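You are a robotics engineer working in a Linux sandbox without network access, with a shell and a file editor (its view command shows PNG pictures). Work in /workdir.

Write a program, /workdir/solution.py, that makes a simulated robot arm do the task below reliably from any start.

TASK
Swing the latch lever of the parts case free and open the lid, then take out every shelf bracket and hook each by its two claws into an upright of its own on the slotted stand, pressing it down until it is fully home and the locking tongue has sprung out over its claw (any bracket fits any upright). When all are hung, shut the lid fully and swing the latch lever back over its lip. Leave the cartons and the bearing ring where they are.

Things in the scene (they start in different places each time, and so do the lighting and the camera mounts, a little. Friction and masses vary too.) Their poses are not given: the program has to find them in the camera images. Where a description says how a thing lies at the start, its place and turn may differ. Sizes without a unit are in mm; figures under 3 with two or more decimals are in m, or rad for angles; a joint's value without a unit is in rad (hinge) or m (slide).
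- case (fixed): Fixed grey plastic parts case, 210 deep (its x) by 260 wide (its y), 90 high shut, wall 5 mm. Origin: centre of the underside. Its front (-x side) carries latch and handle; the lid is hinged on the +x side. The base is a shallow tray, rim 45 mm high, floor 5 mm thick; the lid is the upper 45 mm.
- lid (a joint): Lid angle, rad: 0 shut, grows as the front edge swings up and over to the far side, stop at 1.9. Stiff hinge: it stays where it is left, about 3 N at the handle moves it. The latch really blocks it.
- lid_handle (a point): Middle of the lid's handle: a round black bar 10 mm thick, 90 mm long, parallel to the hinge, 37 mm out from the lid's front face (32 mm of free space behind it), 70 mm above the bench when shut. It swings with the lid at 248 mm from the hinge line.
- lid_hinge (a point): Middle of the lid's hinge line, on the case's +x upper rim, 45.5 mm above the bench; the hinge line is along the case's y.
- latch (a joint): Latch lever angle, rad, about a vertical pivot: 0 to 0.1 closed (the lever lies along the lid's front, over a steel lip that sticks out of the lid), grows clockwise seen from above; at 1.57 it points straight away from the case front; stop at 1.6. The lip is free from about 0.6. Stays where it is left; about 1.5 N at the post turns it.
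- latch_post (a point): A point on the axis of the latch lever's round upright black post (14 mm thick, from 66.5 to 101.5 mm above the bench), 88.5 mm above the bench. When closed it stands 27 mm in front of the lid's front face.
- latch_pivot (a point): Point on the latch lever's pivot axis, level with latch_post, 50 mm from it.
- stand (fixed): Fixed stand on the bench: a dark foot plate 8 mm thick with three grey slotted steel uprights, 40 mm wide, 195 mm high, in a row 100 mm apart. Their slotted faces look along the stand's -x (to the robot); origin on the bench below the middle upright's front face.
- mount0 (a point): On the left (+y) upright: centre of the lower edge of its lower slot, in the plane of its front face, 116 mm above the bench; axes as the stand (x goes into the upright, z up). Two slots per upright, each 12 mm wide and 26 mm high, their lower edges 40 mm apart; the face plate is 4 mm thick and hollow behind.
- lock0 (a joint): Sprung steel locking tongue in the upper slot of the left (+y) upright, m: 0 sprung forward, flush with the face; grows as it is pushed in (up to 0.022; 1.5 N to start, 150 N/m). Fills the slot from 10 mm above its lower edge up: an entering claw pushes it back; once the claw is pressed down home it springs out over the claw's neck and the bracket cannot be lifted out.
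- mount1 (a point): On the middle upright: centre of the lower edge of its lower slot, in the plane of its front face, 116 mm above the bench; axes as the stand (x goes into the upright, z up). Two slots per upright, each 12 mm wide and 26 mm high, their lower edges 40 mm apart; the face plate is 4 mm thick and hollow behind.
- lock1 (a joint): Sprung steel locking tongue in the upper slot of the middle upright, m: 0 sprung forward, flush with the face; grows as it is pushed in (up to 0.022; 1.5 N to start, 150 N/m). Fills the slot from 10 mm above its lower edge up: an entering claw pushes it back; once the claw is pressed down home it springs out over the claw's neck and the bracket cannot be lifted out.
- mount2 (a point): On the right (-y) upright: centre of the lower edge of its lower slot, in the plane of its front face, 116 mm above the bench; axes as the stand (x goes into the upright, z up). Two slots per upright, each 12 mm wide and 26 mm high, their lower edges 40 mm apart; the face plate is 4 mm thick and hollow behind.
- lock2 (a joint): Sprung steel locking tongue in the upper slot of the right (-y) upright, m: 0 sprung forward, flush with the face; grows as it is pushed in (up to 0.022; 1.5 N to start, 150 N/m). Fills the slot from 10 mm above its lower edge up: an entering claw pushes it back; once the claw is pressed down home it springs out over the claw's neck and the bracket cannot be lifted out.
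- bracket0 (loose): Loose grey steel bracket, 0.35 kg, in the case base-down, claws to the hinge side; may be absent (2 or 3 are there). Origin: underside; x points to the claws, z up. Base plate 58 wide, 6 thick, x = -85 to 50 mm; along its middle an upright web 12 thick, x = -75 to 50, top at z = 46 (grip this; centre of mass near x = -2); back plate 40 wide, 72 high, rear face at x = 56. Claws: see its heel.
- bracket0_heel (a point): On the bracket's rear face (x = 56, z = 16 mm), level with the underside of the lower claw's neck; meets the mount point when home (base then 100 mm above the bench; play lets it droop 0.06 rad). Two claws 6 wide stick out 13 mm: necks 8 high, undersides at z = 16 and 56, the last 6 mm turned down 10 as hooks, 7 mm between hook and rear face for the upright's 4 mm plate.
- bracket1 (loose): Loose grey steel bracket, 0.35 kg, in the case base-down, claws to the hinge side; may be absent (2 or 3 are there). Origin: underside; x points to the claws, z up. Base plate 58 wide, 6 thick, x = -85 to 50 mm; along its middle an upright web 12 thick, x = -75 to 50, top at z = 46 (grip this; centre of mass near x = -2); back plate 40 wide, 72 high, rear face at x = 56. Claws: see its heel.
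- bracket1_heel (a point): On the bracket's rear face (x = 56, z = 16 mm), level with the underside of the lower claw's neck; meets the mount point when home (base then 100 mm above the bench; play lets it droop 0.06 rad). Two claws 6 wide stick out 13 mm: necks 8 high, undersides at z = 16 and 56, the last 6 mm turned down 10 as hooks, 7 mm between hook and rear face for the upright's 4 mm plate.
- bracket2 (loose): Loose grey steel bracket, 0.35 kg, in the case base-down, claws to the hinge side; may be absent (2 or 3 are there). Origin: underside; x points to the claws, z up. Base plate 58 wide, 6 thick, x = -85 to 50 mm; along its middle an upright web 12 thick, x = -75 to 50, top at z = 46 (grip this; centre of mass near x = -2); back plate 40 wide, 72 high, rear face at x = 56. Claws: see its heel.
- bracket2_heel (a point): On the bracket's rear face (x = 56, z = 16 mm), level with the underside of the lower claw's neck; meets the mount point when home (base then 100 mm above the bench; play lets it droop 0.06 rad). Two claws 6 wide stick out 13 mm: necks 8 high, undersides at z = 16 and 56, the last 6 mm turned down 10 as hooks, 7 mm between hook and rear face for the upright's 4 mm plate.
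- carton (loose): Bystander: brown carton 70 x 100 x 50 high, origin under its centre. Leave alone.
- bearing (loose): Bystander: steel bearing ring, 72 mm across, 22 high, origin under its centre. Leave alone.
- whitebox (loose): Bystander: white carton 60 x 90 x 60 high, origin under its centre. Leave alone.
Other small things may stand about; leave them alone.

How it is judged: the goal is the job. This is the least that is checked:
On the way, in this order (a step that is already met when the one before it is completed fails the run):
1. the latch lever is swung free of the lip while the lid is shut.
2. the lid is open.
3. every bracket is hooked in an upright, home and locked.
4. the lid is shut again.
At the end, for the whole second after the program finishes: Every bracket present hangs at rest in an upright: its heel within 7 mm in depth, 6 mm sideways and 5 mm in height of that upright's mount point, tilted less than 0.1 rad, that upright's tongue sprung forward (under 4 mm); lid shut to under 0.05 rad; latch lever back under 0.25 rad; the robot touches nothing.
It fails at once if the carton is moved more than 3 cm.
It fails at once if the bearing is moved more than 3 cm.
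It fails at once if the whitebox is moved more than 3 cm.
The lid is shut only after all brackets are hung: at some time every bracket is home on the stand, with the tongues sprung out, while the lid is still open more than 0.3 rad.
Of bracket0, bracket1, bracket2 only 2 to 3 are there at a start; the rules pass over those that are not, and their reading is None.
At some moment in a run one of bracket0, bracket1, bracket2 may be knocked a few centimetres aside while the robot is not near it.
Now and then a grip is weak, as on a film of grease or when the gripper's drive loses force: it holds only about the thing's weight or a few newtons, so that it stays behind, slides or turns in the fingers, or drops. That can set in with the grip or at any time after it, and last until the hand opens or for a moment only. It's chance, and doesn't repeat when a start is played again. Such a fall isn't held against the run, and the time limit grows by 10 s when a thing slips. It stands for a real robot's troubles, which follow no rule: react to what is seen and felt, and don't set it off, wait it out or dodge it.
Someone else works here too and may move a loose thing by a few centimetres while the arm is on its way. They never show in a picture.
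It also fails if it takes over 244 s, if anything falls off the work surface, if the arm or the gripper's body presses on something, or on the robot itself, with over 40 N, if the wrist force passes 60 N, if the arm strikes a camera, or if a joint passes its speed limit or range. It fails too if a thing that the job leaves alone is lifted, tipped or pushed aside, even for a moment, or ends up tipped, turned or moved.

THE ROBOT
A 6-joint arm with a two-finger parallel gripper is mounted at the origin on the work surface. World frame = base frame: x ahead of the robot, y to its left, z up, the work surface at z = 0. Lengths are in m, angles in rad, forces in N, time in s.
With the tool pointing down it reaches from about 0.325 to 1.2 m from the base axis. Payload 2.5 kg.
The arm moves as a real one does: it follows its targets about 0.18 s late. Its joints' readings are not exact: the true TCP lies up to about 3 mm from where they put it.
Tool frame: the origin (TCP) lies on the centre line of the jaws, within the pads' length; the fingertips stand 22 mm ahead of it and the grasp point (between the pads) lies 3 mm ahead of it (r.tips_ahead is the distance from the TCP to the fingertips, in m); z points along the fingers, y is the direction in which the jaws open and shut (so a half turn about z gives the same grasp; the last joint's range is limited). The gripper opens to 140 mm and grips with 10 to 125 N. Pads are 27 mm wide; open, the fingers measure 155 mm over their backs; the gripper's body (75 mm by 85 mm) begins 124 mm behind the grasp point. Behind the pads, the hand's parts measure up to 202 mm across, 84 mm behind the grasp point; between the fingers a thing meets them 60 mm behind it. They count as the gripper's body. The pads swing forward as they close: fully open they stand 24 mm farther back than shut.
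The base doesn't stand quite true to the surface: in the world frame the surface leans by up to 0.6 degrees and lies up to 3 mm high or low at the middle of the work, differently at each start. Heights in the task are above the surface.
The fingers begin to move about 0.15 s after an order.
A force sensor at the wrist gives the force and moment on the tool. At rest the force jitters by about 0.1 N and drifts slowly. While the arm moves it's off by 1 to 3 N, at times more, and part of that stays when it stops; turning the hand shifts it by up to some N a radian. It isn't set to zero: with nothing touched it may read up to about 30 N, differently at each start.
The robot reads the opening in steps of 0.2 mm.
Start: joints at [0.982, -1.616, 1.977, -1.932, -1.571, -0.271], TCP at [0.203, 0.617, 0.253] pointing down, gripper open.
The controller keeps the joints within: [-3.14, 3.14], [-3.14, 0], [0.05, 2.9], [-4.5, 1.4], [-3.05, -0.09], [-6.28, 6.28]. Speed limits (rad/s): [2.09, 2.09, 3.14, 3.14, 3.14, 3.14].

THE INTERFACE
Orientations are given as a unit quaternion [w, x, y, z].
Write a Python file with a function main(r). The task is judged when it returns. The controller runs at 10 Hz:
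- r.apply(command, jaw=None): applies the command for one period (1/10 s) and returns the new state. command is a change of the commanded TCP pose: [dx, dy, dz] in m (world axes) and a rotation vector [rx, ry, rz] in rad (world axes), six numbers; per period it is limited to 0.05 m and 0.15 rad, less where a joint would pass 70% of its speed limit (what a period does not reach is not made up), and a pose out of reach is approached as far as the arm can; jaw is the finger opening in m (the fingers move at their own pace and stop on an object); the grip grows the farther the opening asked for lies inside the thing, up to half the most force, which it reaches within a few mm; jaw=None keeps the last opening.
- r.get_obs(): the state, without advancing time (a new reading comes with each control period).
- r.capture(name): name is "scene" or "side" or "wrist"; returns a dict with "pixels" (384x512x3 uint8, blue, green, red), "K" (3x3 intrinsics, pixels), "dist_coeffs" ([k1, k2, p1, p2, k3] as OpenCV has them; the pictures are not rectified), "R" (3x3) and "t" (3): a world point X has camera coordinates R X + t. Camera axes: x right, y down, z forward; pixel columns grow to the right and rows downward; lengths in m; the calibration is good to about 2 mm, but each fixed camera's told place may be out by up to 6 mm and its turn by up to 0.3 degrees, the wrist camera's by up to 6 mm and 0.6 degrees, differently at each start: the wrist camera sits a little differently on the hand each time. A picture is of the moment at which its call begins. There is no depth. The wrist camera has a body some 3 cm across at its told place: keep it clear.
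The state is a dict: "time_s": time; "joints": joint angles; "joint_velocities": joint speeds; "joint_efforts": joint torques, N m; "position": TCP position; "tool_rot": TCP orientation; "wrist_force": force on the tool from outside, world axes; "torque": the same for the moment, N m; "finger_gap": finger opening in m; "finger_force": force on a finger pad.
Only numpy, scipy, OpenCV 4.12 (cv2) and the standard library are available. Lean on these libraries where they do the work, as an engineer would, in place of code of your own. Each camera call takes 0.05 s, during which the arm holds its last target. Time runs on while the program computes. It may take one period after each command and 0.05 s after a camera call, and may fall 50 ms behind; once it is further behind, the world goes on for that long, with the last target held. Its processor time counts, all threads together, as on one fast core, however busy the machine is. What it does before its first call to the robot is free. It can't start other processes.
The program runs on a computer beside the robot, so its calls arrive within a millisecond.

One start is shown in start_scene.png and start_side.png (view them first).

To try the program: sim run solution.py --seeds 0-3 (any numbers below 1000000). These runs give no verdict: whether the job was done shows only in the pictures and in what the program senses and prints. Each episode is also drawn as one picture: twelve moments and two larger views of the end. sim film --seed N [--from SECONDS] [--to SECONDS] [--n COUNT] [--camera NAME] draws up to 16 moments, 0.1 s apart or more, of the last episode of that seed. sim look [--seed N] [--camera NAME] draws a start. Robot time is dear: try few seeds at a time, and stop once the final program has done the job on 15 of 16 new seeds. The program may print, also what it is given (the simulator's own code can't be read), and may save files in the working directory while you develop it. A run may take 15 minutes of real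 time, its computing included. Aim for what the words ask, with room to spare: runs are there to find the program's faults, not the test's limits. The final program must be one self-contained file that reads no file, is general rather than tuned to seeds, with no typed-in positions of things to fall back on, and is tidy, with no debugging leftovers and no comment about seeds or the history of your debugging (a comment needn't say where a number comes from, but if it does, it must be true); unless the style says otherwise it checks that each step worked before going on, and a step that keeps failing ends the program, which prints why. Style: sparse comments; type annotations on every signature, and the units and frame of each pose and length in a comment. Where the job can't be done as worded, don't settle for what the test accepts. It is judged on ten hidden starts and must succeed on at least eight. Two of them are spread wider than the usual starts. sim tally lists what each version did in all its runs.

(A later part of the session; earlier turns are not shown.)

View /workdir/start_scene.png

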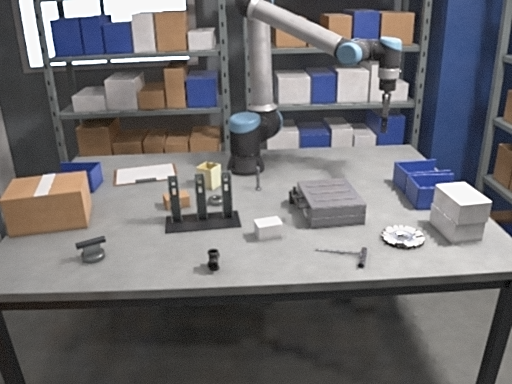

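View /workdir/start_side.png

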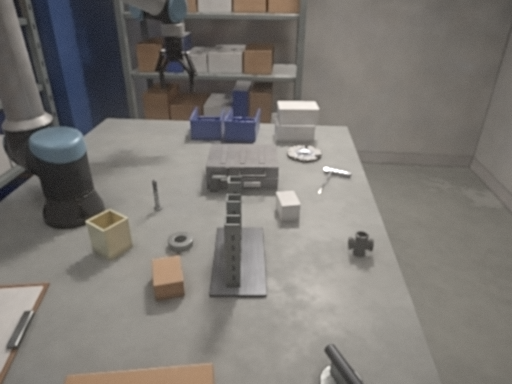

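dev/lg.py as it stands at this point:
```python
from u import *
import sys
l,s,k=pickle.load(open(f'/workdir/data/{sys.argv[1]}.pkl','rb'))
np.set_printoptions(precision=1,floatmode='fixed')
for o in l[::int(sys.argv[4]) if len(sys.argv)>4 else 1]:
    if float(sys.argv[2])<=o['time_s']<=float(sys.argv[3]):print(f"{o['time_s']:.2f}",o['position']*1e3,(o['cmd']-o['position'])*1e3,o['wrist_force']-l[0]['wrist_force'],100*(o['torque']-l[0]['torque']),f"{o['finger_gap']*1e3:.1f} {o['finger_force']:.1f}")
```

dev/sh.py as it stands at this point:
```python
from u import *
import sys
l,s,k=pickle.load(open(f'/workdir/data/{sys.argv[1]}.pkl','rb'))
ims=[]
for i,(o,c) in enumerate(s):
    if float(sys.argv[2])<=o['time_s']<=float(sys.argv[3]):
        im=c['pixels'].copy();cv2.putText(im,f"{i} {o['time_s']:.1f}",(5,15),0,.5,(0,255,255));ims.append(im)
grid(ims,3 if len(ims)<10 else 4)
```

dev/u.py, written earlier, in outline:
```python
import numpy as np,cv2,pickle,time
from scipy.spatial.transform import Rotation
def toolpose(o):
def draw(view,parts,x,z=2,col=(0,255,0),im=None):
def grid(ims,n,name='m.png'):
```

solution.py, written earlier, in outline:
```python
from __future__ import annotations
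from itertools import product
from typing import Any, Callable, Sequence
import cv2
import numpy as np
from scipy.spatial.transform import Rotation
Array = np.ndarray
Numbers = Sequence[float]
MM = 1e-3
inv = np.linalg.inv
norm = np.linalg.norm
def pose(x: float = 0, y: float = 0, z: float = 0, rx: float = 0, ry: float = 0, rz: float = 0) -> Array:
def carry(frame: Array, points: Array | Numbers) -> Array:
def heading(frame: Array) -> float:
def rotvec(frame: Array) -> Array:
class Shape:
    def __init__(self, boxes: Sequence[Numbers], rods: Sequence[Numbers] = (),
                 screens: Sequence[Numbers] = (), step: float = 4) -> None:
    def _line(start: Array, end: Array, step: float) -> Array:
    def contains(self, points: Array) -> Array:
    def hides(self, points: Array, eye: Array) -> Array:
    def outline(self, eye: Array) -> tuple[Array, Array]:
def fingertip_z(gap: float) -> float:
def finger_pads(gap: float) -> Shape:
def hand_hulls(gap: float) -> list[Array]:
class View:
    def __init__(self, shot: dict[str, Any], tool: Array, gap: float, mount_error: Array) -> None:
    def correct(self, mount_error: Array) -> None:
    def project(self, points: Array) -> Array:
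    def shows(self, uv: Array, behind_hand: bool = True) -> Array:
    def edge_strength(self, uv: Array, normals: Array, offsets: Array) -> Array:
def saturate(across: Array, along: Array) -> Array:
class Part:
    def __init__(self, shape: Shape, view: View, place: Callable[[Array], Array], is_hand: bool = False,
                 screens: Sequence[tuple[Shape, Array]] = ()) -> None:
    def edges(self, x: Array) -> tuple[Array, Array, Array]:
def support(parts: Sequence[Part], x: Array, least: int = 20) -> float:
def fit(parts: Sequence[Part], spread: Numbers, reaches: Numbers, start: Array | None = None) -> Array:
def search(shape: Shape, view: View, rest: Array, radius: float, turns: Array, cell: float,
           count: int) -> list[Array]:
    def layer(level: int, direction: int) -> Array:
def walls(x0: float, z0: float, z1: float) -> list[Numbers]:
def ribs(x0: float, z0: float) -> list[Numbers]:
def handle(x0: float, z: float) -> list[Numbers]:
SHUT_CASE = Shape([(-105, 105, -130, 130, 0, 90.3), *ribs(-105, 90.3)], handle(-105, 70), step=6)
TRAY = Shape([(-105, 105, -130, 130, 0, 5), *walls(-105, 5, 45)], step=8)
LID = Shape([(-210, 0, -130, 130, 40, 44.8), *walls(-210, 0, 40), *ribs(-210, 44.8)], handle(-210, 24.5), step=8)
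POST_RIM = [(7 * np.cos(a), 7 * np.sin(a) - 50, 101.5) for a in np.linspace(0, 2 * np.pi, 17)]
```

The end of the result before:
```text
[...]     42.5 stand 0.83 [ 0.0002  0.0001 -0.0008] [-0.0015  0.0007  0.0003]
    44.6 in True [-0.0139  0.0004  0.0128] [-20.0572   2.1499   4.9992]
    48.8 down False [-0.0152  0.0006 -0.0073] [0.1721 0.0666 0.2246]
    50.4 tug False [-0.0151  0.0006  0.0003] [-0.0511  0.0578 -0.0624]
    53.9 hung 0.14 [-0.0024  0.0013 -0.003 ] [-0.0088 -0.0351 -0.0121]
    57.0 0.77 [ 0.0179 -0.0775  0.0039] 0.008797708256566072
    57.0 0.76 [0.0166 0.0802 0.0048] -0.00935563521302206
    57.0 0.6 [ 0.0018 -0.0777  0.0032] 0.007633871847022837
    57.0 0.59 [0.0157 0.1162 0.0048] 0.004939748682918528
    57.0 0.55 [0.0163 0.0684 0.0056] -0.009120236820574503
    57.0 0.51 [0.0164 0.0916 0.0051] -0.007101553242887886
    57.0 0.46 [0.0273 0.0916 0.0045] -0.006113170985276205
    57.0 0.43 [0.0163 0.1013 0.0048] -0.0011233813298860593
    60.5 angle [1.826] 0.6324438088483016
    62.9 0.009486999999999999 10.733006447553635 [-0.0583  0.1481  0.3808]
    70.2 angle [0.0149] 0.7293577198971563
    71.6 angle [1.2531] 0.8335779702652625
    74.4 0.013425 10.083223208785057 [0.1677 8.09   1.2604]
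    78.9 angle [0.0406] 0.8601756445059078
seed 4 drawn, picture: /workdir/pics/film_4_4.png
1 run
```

```bash
cd /workdir; python3 dev/lg.py 94ba 23 30 3;python3 dev/lg.py 94ba 36 46 2;python3 dev/lg.py 94ba 62.5 70 3; python3 dev/sh.py 94ba 30 58
```

View /workdir/m.png

```text
23.09 [557.3  66.6  75.1] [-0.1 -0.1 -0.0] [1.3 3.3 0.5] [ 69.5 -25.8   3.5] 9.3 10.2
23.39 [557.3  67.1  78.8] [0.6 1.3 8.7] [ 2.7  0.1 -3.9] [-39.4 -69.0   3.4] 9.3 10.0
23.69 [558.4  70.0  97.8] [ 1.4  3.4 14.5] [-1.2 -5.2 -2.1] [-219.3   68.4    4.6] 9.3 10.1
23.99 [560.4  75.7 122.0] [ 1.7  4.8 14.4] [-3.0 -6.8 -1.1] [-277.3  126.0    4.0] 9.3 10.2
24.29 [563.1  83.6 146.0] [ 2.1  6.2 13.8] [-3.3 -7.2  0.4] [-281.8  128.2    3.8] 9.3 10.2
24.59 [566.5  93.8 169.0] [ 2.4  7.5 13.1] [-3.5 -6.8  1.0] [-297.4  131.0    4.2] 9.3 10.2
24.89 [570.6 106.1 190.9] [ 2.6  8.7 12.2] [-3.7 -8.9  3.5] [-338.8  144.2    5.0] 9.3 10.3
25.19 [575.3 120.4 211.4] [ 2.8  9.8 11.2] [-3.0 -8.0  4.5] [-331.4  129.9    4.4] 9.3 10.3
25.49 [580.6 136.6 230.3] [ 3.1 10.9  9.9] [-3.5 -8.3  5.7] [-327.0  118.9    3.8] 9.3 10.3
25.79 [586.5 154.4 247.5] [ 3.3 11.8  8.6] [-2.9 -8.0  7.4] [-321.8  110.3    4.1] 9.3 10.4
26.09 [592.9 173.9 262.7] [ 3.4 12.5  7.3] [-1.9 -7.5  8.6] [-295.8   82.4    4.6] 9.3 10.3
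26.39 [599.7 194.7 275.7] [ 3.5 13.2  5.8] [-1.5 -6.2  8.7] [-265.9   52.9    4.5] 9.3 10.3
26.69 [606.9 216.7 286.1] [ 3.8 13.7  4.4] [ 3.5 -4.6  5.2] [-201.2  -62.7    4.0] 9.3 10.0
26.99 [614.4 239.6 293.7] [ 4.1 14.0  3.0] [ 2.1 -2.2  3.4] [-146.3  -57.9    2.9] 9.3 9.9
27.29 [622.2 263.2 298.6] [ 4.3 14.2  1.5] [ 2.3 -1.6  1.8] [-123.1  -63.7    3.2] 9.3 9.9
27.59 [630.1 287.1 301.0] [ 4.3 14.3 -0.1] [ 2.1 -1.8  2.1] [-109.5  -64.9    2.8] 9.3 9.9
27.89 [638.0 311.1 300.7] [ 4.3 14.2 -1.6] [ 2.2 -1.2  2.4] [-95.1 -54.2   2.7] 9.3 10.0
28.19 [645.9 335.0 297.9] [ 4.2 14.0 -3.0] [ 1.7 -0.3  1.3] [-87.1 -55.4   3.2] 9.3 10.1
28.49 [653.5 358.5 292.5] [ 4.1 13.7 -4.5] [ 2.0 -0.6  1.3] [-74.4 -54.0   2.8] 9.3 10.2
28.79 [659.9 377.9 286.0] [ 1.6  5.6 -2.3] [ 2.8 -0.2  1.3] [-62.7 -65.6   3.2] 9.3 10.3
29.09 [661.6 383.1 284.0] [-0.1  0.4 -0.3] [ 2.5 -0.4  1.2] [-74.1 -61.1   2.9] 9.3 10.3
29.39 [661.5 383.5 283.7] [-0.0  0.0 -0.0] [ 1.0  1.1 -0.2] [ -5.5 -14.6   6.0] 29.9 0.0
29.69 [661.2 383.4 288.8] [ 0.2  0.1 24.9] [ 1.9  1.0 -1.5] [ -6.0 -14.2   5.7] 30.1 0.0
29.99 [661.8 383.6 333.7] [-0.4 -0.1 10.0] [1.3 0.1 1.9] [ -5.9 -14.8   6.0] 30.1 0.0
36.00 [567.0 217.4  43.1] [ 0.0 -0.1 -4.2] [ 0.9 -1.3 -0.4] [-9.1 -8.8  0.6] 44.9 0.0
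36.20 [567.0 217.3  39.4] [ 0.1 -0.0 -0.5] [ 0.8 -0.5 -0.3] [-9.6 -8.7  0.7] 44.9 0.0
36.40 [567.0 217.3  38.9] [ 0.0  0.0 -0.1] [ 0.8 -0.6 -0.2] [-9.1 -9.2  0.4] 44.9 0.0
36.60 [567.1 217.3  38.9] [-0.1  0.0 -0.1] [-15.1   1.5  22.8] [ 22.9 434.5   6.7] 10.7 38.9
36.80 [567.4 217.3  39.1] [-0.3 -0.0 -0.2] [ 1.7 -0.9  2.2] [-10.9 -26.8   0.5] 10.2 61.9
37.05 [566.6 217.3  40.5] [0.4 0.0 9.2] [ 0.8 -0.6 -5.7] [-8.8 -5.8  0.7] 10.2 61.1
37.25 [566.6 217.3  53.3] [ 0.5  0.1 21.5] [ 0.0 -0.6 -5.1] [-8.9 -8.1  0.1] 10.2 61.1
37.45 [566.8 217.3  78.3] [ 0.2  0.0 25.3] [ 0.4  0.2 -4.2] [-8.2 -7.5  0.3] 10.2 61.1
37.65 [566.9 217.3 106.7] [ 0.1  0.0 25.6] [ 1.5 -0.4 -4.5] [-8.1 -8.1  0.3] 10.2 61.1
37.85 [567.0 217.3 133.5] [ 0.0 -0.0 16.7] [ 0.2 -0.8 -2.9] [-8.5 -8.4  0.4] 10.2 61.1
38.05 [567.0 217.3 149.4] [ 0.1 -0.0  4.4] [ 0.7 -0.7 -3.6] [-8.7 -7.4  0.6] 10.2 61.1
38.25 [566.8 217.3 153.1] [0.2 0.0 0.7] [ 0.6 -0.8 -4.3] [-9.7 -8.2 -0.0] 10.2 61.1
38.50 [566.6 217.2 153.5] [-1.9 -2.1  0.4] [ 0.8 -0.2 -4.4] [ -4.0 -13.3   1.1] 10.2 61.1
38.70 [562.5 213.1 153.5] [-9.1 -9.1  0.4] [ 0.7 -0.4 -4.9] [  0.9 -17.9   0.4] 10.2 61.1
38.90 [550.0 200.8 153.6] [-14.8 -14.7   0.3] [-0.3 -0.6 -5.1] [ -3.1 -13.1  -0.2] 10.2 61.1
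39.10 [532.5 183.7 153.7] [-15.7 -15.4   0.3] [ 1.3 -0.5 -4.9] [-6.4 -9.3  0.2] 10.2 61.1
39.30 [514.4 165.9 153.7] [-15.7 -15.5   0.2] [ 0.1  1.1 -4.7] [ -6.0 -10.3  -0.1] 10.2 61.1
39.50 [496.1 148.0 153.7] [-15.8 -15.5   0.2] [ 0.8 -0.6 -4.1] [ -6.1 -10.6   1.1] 10.2 61.1
39.70 [477.9 130.2 153.8] [-15.7 -15.5   0.2] [ 1.6  0.6 -3.9] [ -5.8 -12.4   2.2] 10.2 61.1
39.90 [459.8 111.7 153.8] [-10.9 -29.3   0.0] [-0.3  2.7 -5.2] [27.0  0.6  1.9] 10.2 61.2
40.10 [449.7  72.2 153.4] [ -4.6 -48.6  -0.3] [-0.1  1.6 -4.0] [ 9.4 -7.1  3.4] 10.2 61.1
40.30 [445.4  16.0 152.8] [ -4.1 -51.4  -0.3] [ 0.8  0.6 -3.0] [ -4.4 -12.8   4.0] 10.2 61.1
40.50 [441.6 -42.5 152.2] [ -4.1 -51.7  -0.2] [ 1.5 -0.8 -5.1] [ -6.2 -12.1   3.6] 10.2 61.1
40.70 [ 437.9 -101.2  151.6] [ -4.1 -51.9  -0.2] [ 0.7  0.7 -4.5] [ -6.4 -11.5   4.4] 10.2 61.1
40.90 [ 434.1 -155.9  151.1] [ -2.7 -33.9  -0.1] [ 1.1 -0.2 -4.9] [-31.3 -12.3   4.5] 10.2 61.1
41.10 [ 431.5 -188.4  150.8] [-0.6 -8.8  0.2] [ 0.5 -0.1 -5.2] [-35.8 -10.6   4.7] 10.2 61.1
41.30 [ 430.8 -196.2  150.6] [ 0.2 -1.1  0.3] [ 1.0  0.9 -4.4] [ -9.9 -12.8   3.6] 10.2 61.1
41.55 [ 430.8 -196.9  150.6] [ 1.9 -0.6  0.5] [ 0.7  1.1 -4.5] [ -4.4 -10.3   4.6] 10.2 61.1
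41.75 [ 434.0 -197.4  150.9] [ 7.5 -1.3  1.2] [-0.1  1.6 -4.1] [-4.2 -6.1  4.3] 10.2 61.1
41.95 [ 443.6 -198.9  152.1] [12.0 -1.9  1.6] [ 0.7  1.1 -4.0] [ -5.1 -10.9   4.5] 10.2 61.1
42.15 [ 456.2 -200.7  153.5] [ 8.3 -1.3  1.2] [ 1.1  0.5 -4.6] [ -7.1 -20.2   3.9] 10.2 61.1
42.35 [ 464.0 -201.8  154.3] [ 2.3 -0.5  0.5] [ 0.9  1.1 -4.3] [ -6.7 -23.1   3.8] 10.2 61.1
42.55 [ 465.8 -202.0  154.5] [ 0.5 -0.3  0.4] [ 0.9  0.9 -4.5] [ -5.3 -16.5   3.7] 10.2 61.1
42.80 [ 467.8 -202.3  154.9] [ 5.5 -1.2  1.8] [ 0.7  0.6 -4.6] [ -4.9 -11.4   4.5] 10.2 61.1
43.00 [ 472.2 -203.2  156.1] [ 1.0 -0.3  0.5] [ 1.1  1.0 -4.7] [ -5.8 -21.7   3.5] 10.2 61.1
43.25 [ 473.0 -203.3  156.3] [ 0.3 -0.2  0.4] [ 0.8  0.9 -4.6] [ -5.2 -17.8   4.8] 10.2 61.1
43.45 [ 473.1 -203.3  156.3] [ 0.8 -0.3  0.3] [ 0.7  1.0 -4.4] [ -4.0 -16.6   4.2] 10.2 61.1
43.65 [ 473.8 -203.4  156.3] [ 1.2 -0.4  0.3] [ 0.7  1.0 -4.4] [ -5.3 -17.5   4.5] 10.2 61.1
43.85 [ 475.0 -203.5  156.3] [ 1.3 -0.4  0.3] [ 1.0  0.9 -4.7] [ -4.8 -18.2   4.1] 10.2 61.1
44.05 [ 476.1 -203.7  156.3] [ 1.3 -0.4  0.3] [ 1.0  1.2 -4.5] [ -4.8 -17.8   3.7] 10.2 61.1
44.25 [ 477.0 -203.8  156.1] [ 1.6 -0.5  0.5] [-5.9  1.4 -3.6] [  6.6 179.8  -0.7] 10.2 61.2
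44.45 [ 477.5 -203.8  155.7] [ 1.8 -0.6  0.9] [-16.5   2.8  -0.7] [ 47.0 500.3  -3.4] 10.2 61.5
44.65 [ 477.6 -203.7  155.5] [ 1.6 -0.6  1.1] [-19.2   3.1   0.4] [ 55.5 588.0  -4.9] 10.2 61.6
44.90 [ 477.3 -203.7  155.4] [-0.7  0.1  0.1] [-10.1   2.3  -2.8] [ 28.9 304.0  -0.5] 10.2 61.4
45.10 [ 476.6 -203.4  155.2] [-0.0 -0.2 -0.3] [ 0.8  1.1 -4.3] [ -5.1 -19.9   3.6] 10.2 61.2
45.30 [ 476.4 -203.4  154.4] [ 0.2 -0.2 -0.7] [ 0.9  1.0 -4.3] [ -5.4 -18.5   4.3] 10.2 61.2
45.50 [ 476.3 -203.4  153.2] [ 0.2 -0.2 -0.7] [ 1.0  1.0 -4.4] [ -5.3 -19.3   4.3] 10.2 61.2
45.70 [ 476.3 -203.4  152.0] [ 0.2 -0.2 -0.7] [ 0.8  0.9 -4.4] [ -5.8 -18.9   3.6] 10.2 61.2
45.90 [ 476.3 -203.4  150.8] [ 0.2 -0.2 -0.7] [ 0.7  1.0 -4.3] [ -5.6 -19.4   4.7] 10.2 61.2
62.52 [660.4 383.7 278.5] [ 0.0 -0.0 -0.1] [ 1.1  1.0 -0.2] [ -5.6 -14.9   5.8] 30.1 0.0
62.82 [660.4 383.7 278.4] [-0.0 -0.0 -0.0] [0.9 1.3 0.3] [-0.3 -8.9  3.2] 9.5 10.7
63.12 [660.2 382.7 278.8] [-1.6 -4.7  1.7] [ 3.0  3.1 -0.8] [ 61.8 -72.9   2.7] 9.5 10.7
63.42 [656.0 370.0 283.3] [ -4.2 -13.0   3.6] [0.7 4.7 0.4] [120.9 -10.4   2.0] 9.5 10.8
63.72 [648.8 347.6 289.6] [ -4.7 -14.1   2.4] [-0.6  5.0  3.6] [143.6  39.7   3.4] 9.5 10.9
64.02 [641.1 324.0 293.6] [ -4.8 -14.2   0.9] [0.1 4.1 2.9] [115.4  12.8   3.3] 9.5 10.8
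64.32 [633.2 300.0 295.0] [ -4.8 -14.2  -0.5] [1.0 4.1 2.8] [ 89.7 -16.3   2.8] 9.5 10.7
64.62 [625.4 276.1 293.9] [ -4.7 -14.1  -2.1] [0.6 3.2 2.5] [81.3 -7.7  2.6] 9.5 10.7
64.92 [617.6 252.5 290.1] [ -4.6 -13.8  -3.5] [1.3 3.3 1.9] [70.3 -2.8  2.7] 9.3 10.7
65.22 [610.0 229.3 283.7] [ -4.5 -13.4  -4.9] [0.8 3.0 1.7] [60.7  4.6  3.0] 9.3 10.7
65.52 [602.6 206.9 274.9] [ -4.3 -12.8  -6.3] [0.6 2.4 1.0] [56.6  3.4  3.1] 9.3 10.6
65.82 [595.6 185.5 263.7] [ -4.1 -12.2  -7.6] [0.7 2.8 2.1] [47.3  3.1  2.9] 9.3 10.6
66.12 [588.9 165.3 250.3] [ -3.9 -11.4  -8.8] [0.7 2.2 1.2] [41.0  0.1  2.8] 9.3 10.6
66.42 [582.7 146.4 234.8] [ -3.6 -10.4 -10.0] [0.5 3.2 1.1] [64.6 -7.6  2.4] 9.3 10.5
66.72 [577.0 129.2 217.3] [ -3.3  -9.4 -11.0] [0.3 3.1 0.8] [ 43.1 -11.8   3.1] 9.3 10.5
67.02 [571.9 113.8 198.1] [ -2.9  -8.3 -12.0] [1.1 1.8 0.9] [ 47.3 -21.7   3.2] 9.3 10.5
67.32 [567.4 100.3 177.4] [ -2.5  -7.1 -12.8] [1.2 2.4 0.6] [ 34.5 -16.3   2.8] 9.3 10.5
67.62 [563.6  88.9 155.3] [ -2.1  -5.8 -13.5] [1.0 2.3 1.0] [ 29.1 -12.2   2.6] 9.3 10.5
67.92 [560.5  79.7 132.1] [ -1.7  -4.5 -14.0] [0.9 2.5 0.5] [ 32.4 -17.5   3.4] 9.3 10.5
68.22 [558.2  72.8 108.0] [ -1.3  -3.2 -14.4] [1.3 1.9 0.2] [ 53.3 -29.3   2.3] 9.3 10.6
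68.52 [556.6  68.4  84.5] [-0.6 -1.3 -9.6] [2.1 2.2 0.6] [ 51.0 -58.1   3.1] 9.3 10.7
68.82 [556.1  67.1  73.7] [-0.2 -0.2 -0.9] [2.2 2.8 0.5] [ 65.0 -62.2   2.4] 9.3 10.7
69.12 [556.0  66.9  72.9] [-0.1 -0.0 -0.1] [ 1.1  1.0 -0.2] [ -5.4 -13.2   6.0] 19.3 0.0
69.42 [555.8  66.9  73.2] [ 0.1 -0.0  9.7] [ 1.3  1.2 -1.1] [ -6.0 -13.2   6.0] 30.1 0.0
69.72 [556.2  66.8 108.2] [-0.3  0.0 24.6] [ 1.6  0.0 -0.3] [ -5.6 -14.4   5.1] 30.1 0.0
```

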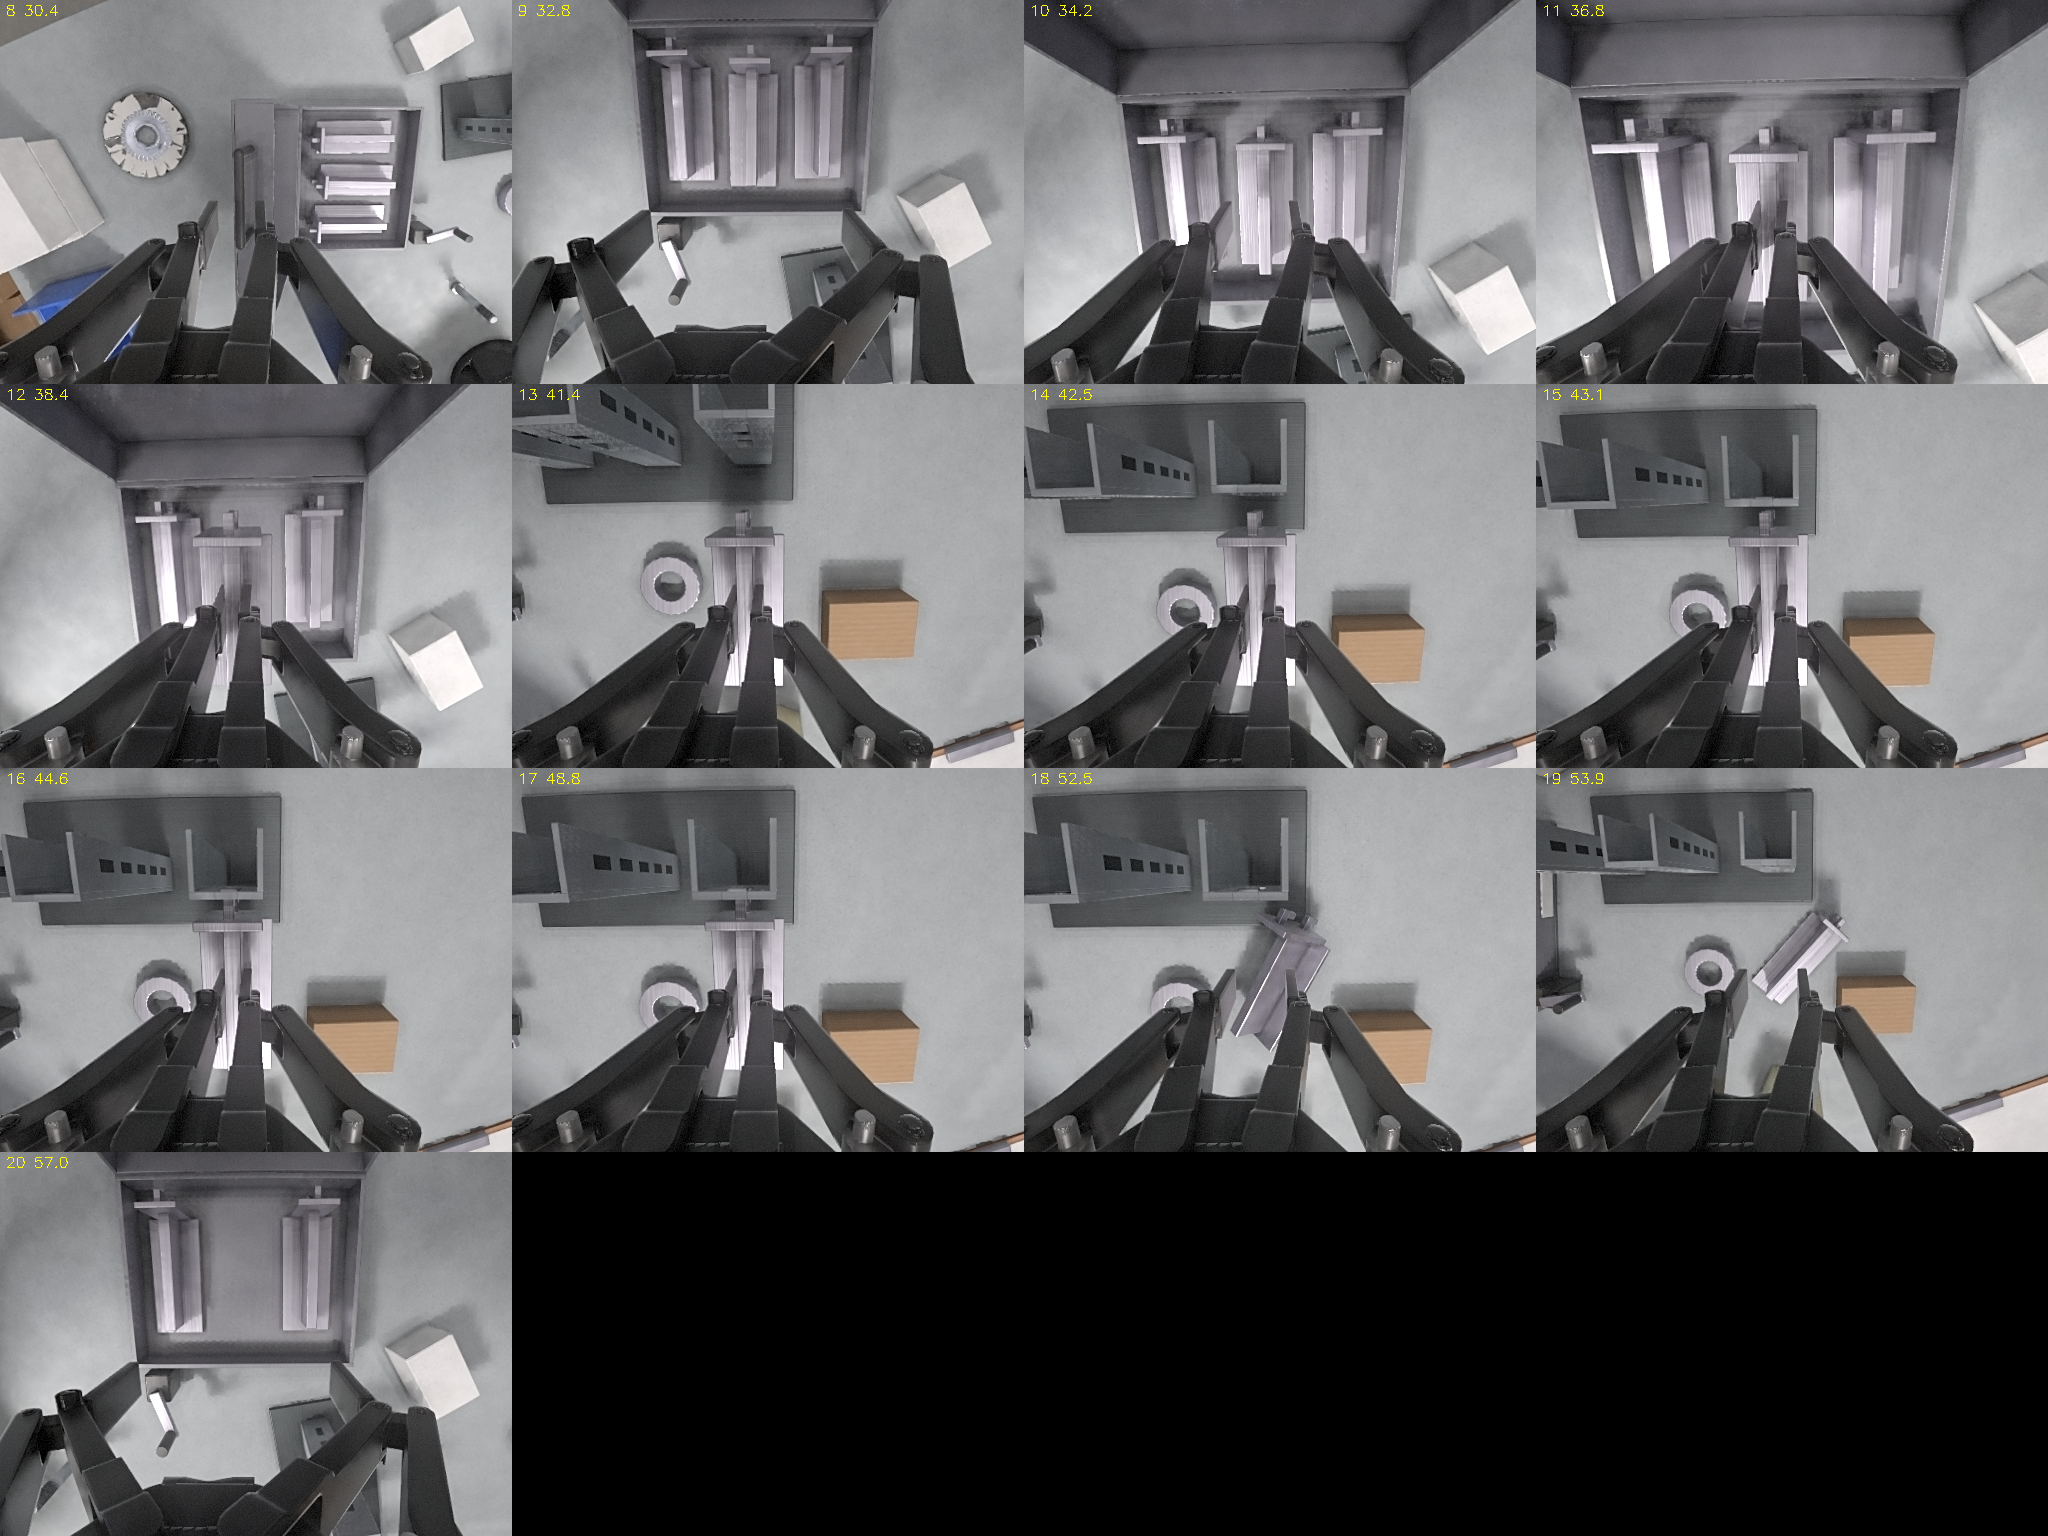

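```bash
cd /workdir; cat > dev/a5.py <<'E'
import sys;sys.path.insert(0,'/workdir')
from solution import *
from u import *
l,s,k=pickle.load(open(f'/workdir/data/94ba.pkl','rb'))
E,C,S=k['mount_error'],k['case'],k['stand']
V=[View(c,toolpose(o),o['finger_gap'],E) for o,c in s]
ims=[]
for i in (11,12,14):
    v=V[i];P=[Part(BRACKET,v,lambda x:inv(v.camera)@v.tool@inv(WEB_GRIP)@pose(*x))]
    x=fit(P,(0.003, 0.001, 0.00001, 0.005, 0.0001, 0.005),(3,2,1.5));print(x,support(P,x))
    ims.append(draw(v,P,x,6)[115*6:335*6,175*6:290*6])
grid(ims,3)
E
python3 dev/a5.py
```

View /workdir/m.png

```text
[-0.0001  0.0003 -0.      0.0016  0.     -0.0017] 0.7417440189246642
[ 0.0001  0.0001  0.      0.0004 -0.     -0.0002] 0.7090197691502451
[-0.0001  0.0008 -0.      0.0005 -0.     -0.0016] 0.671325336646888
```

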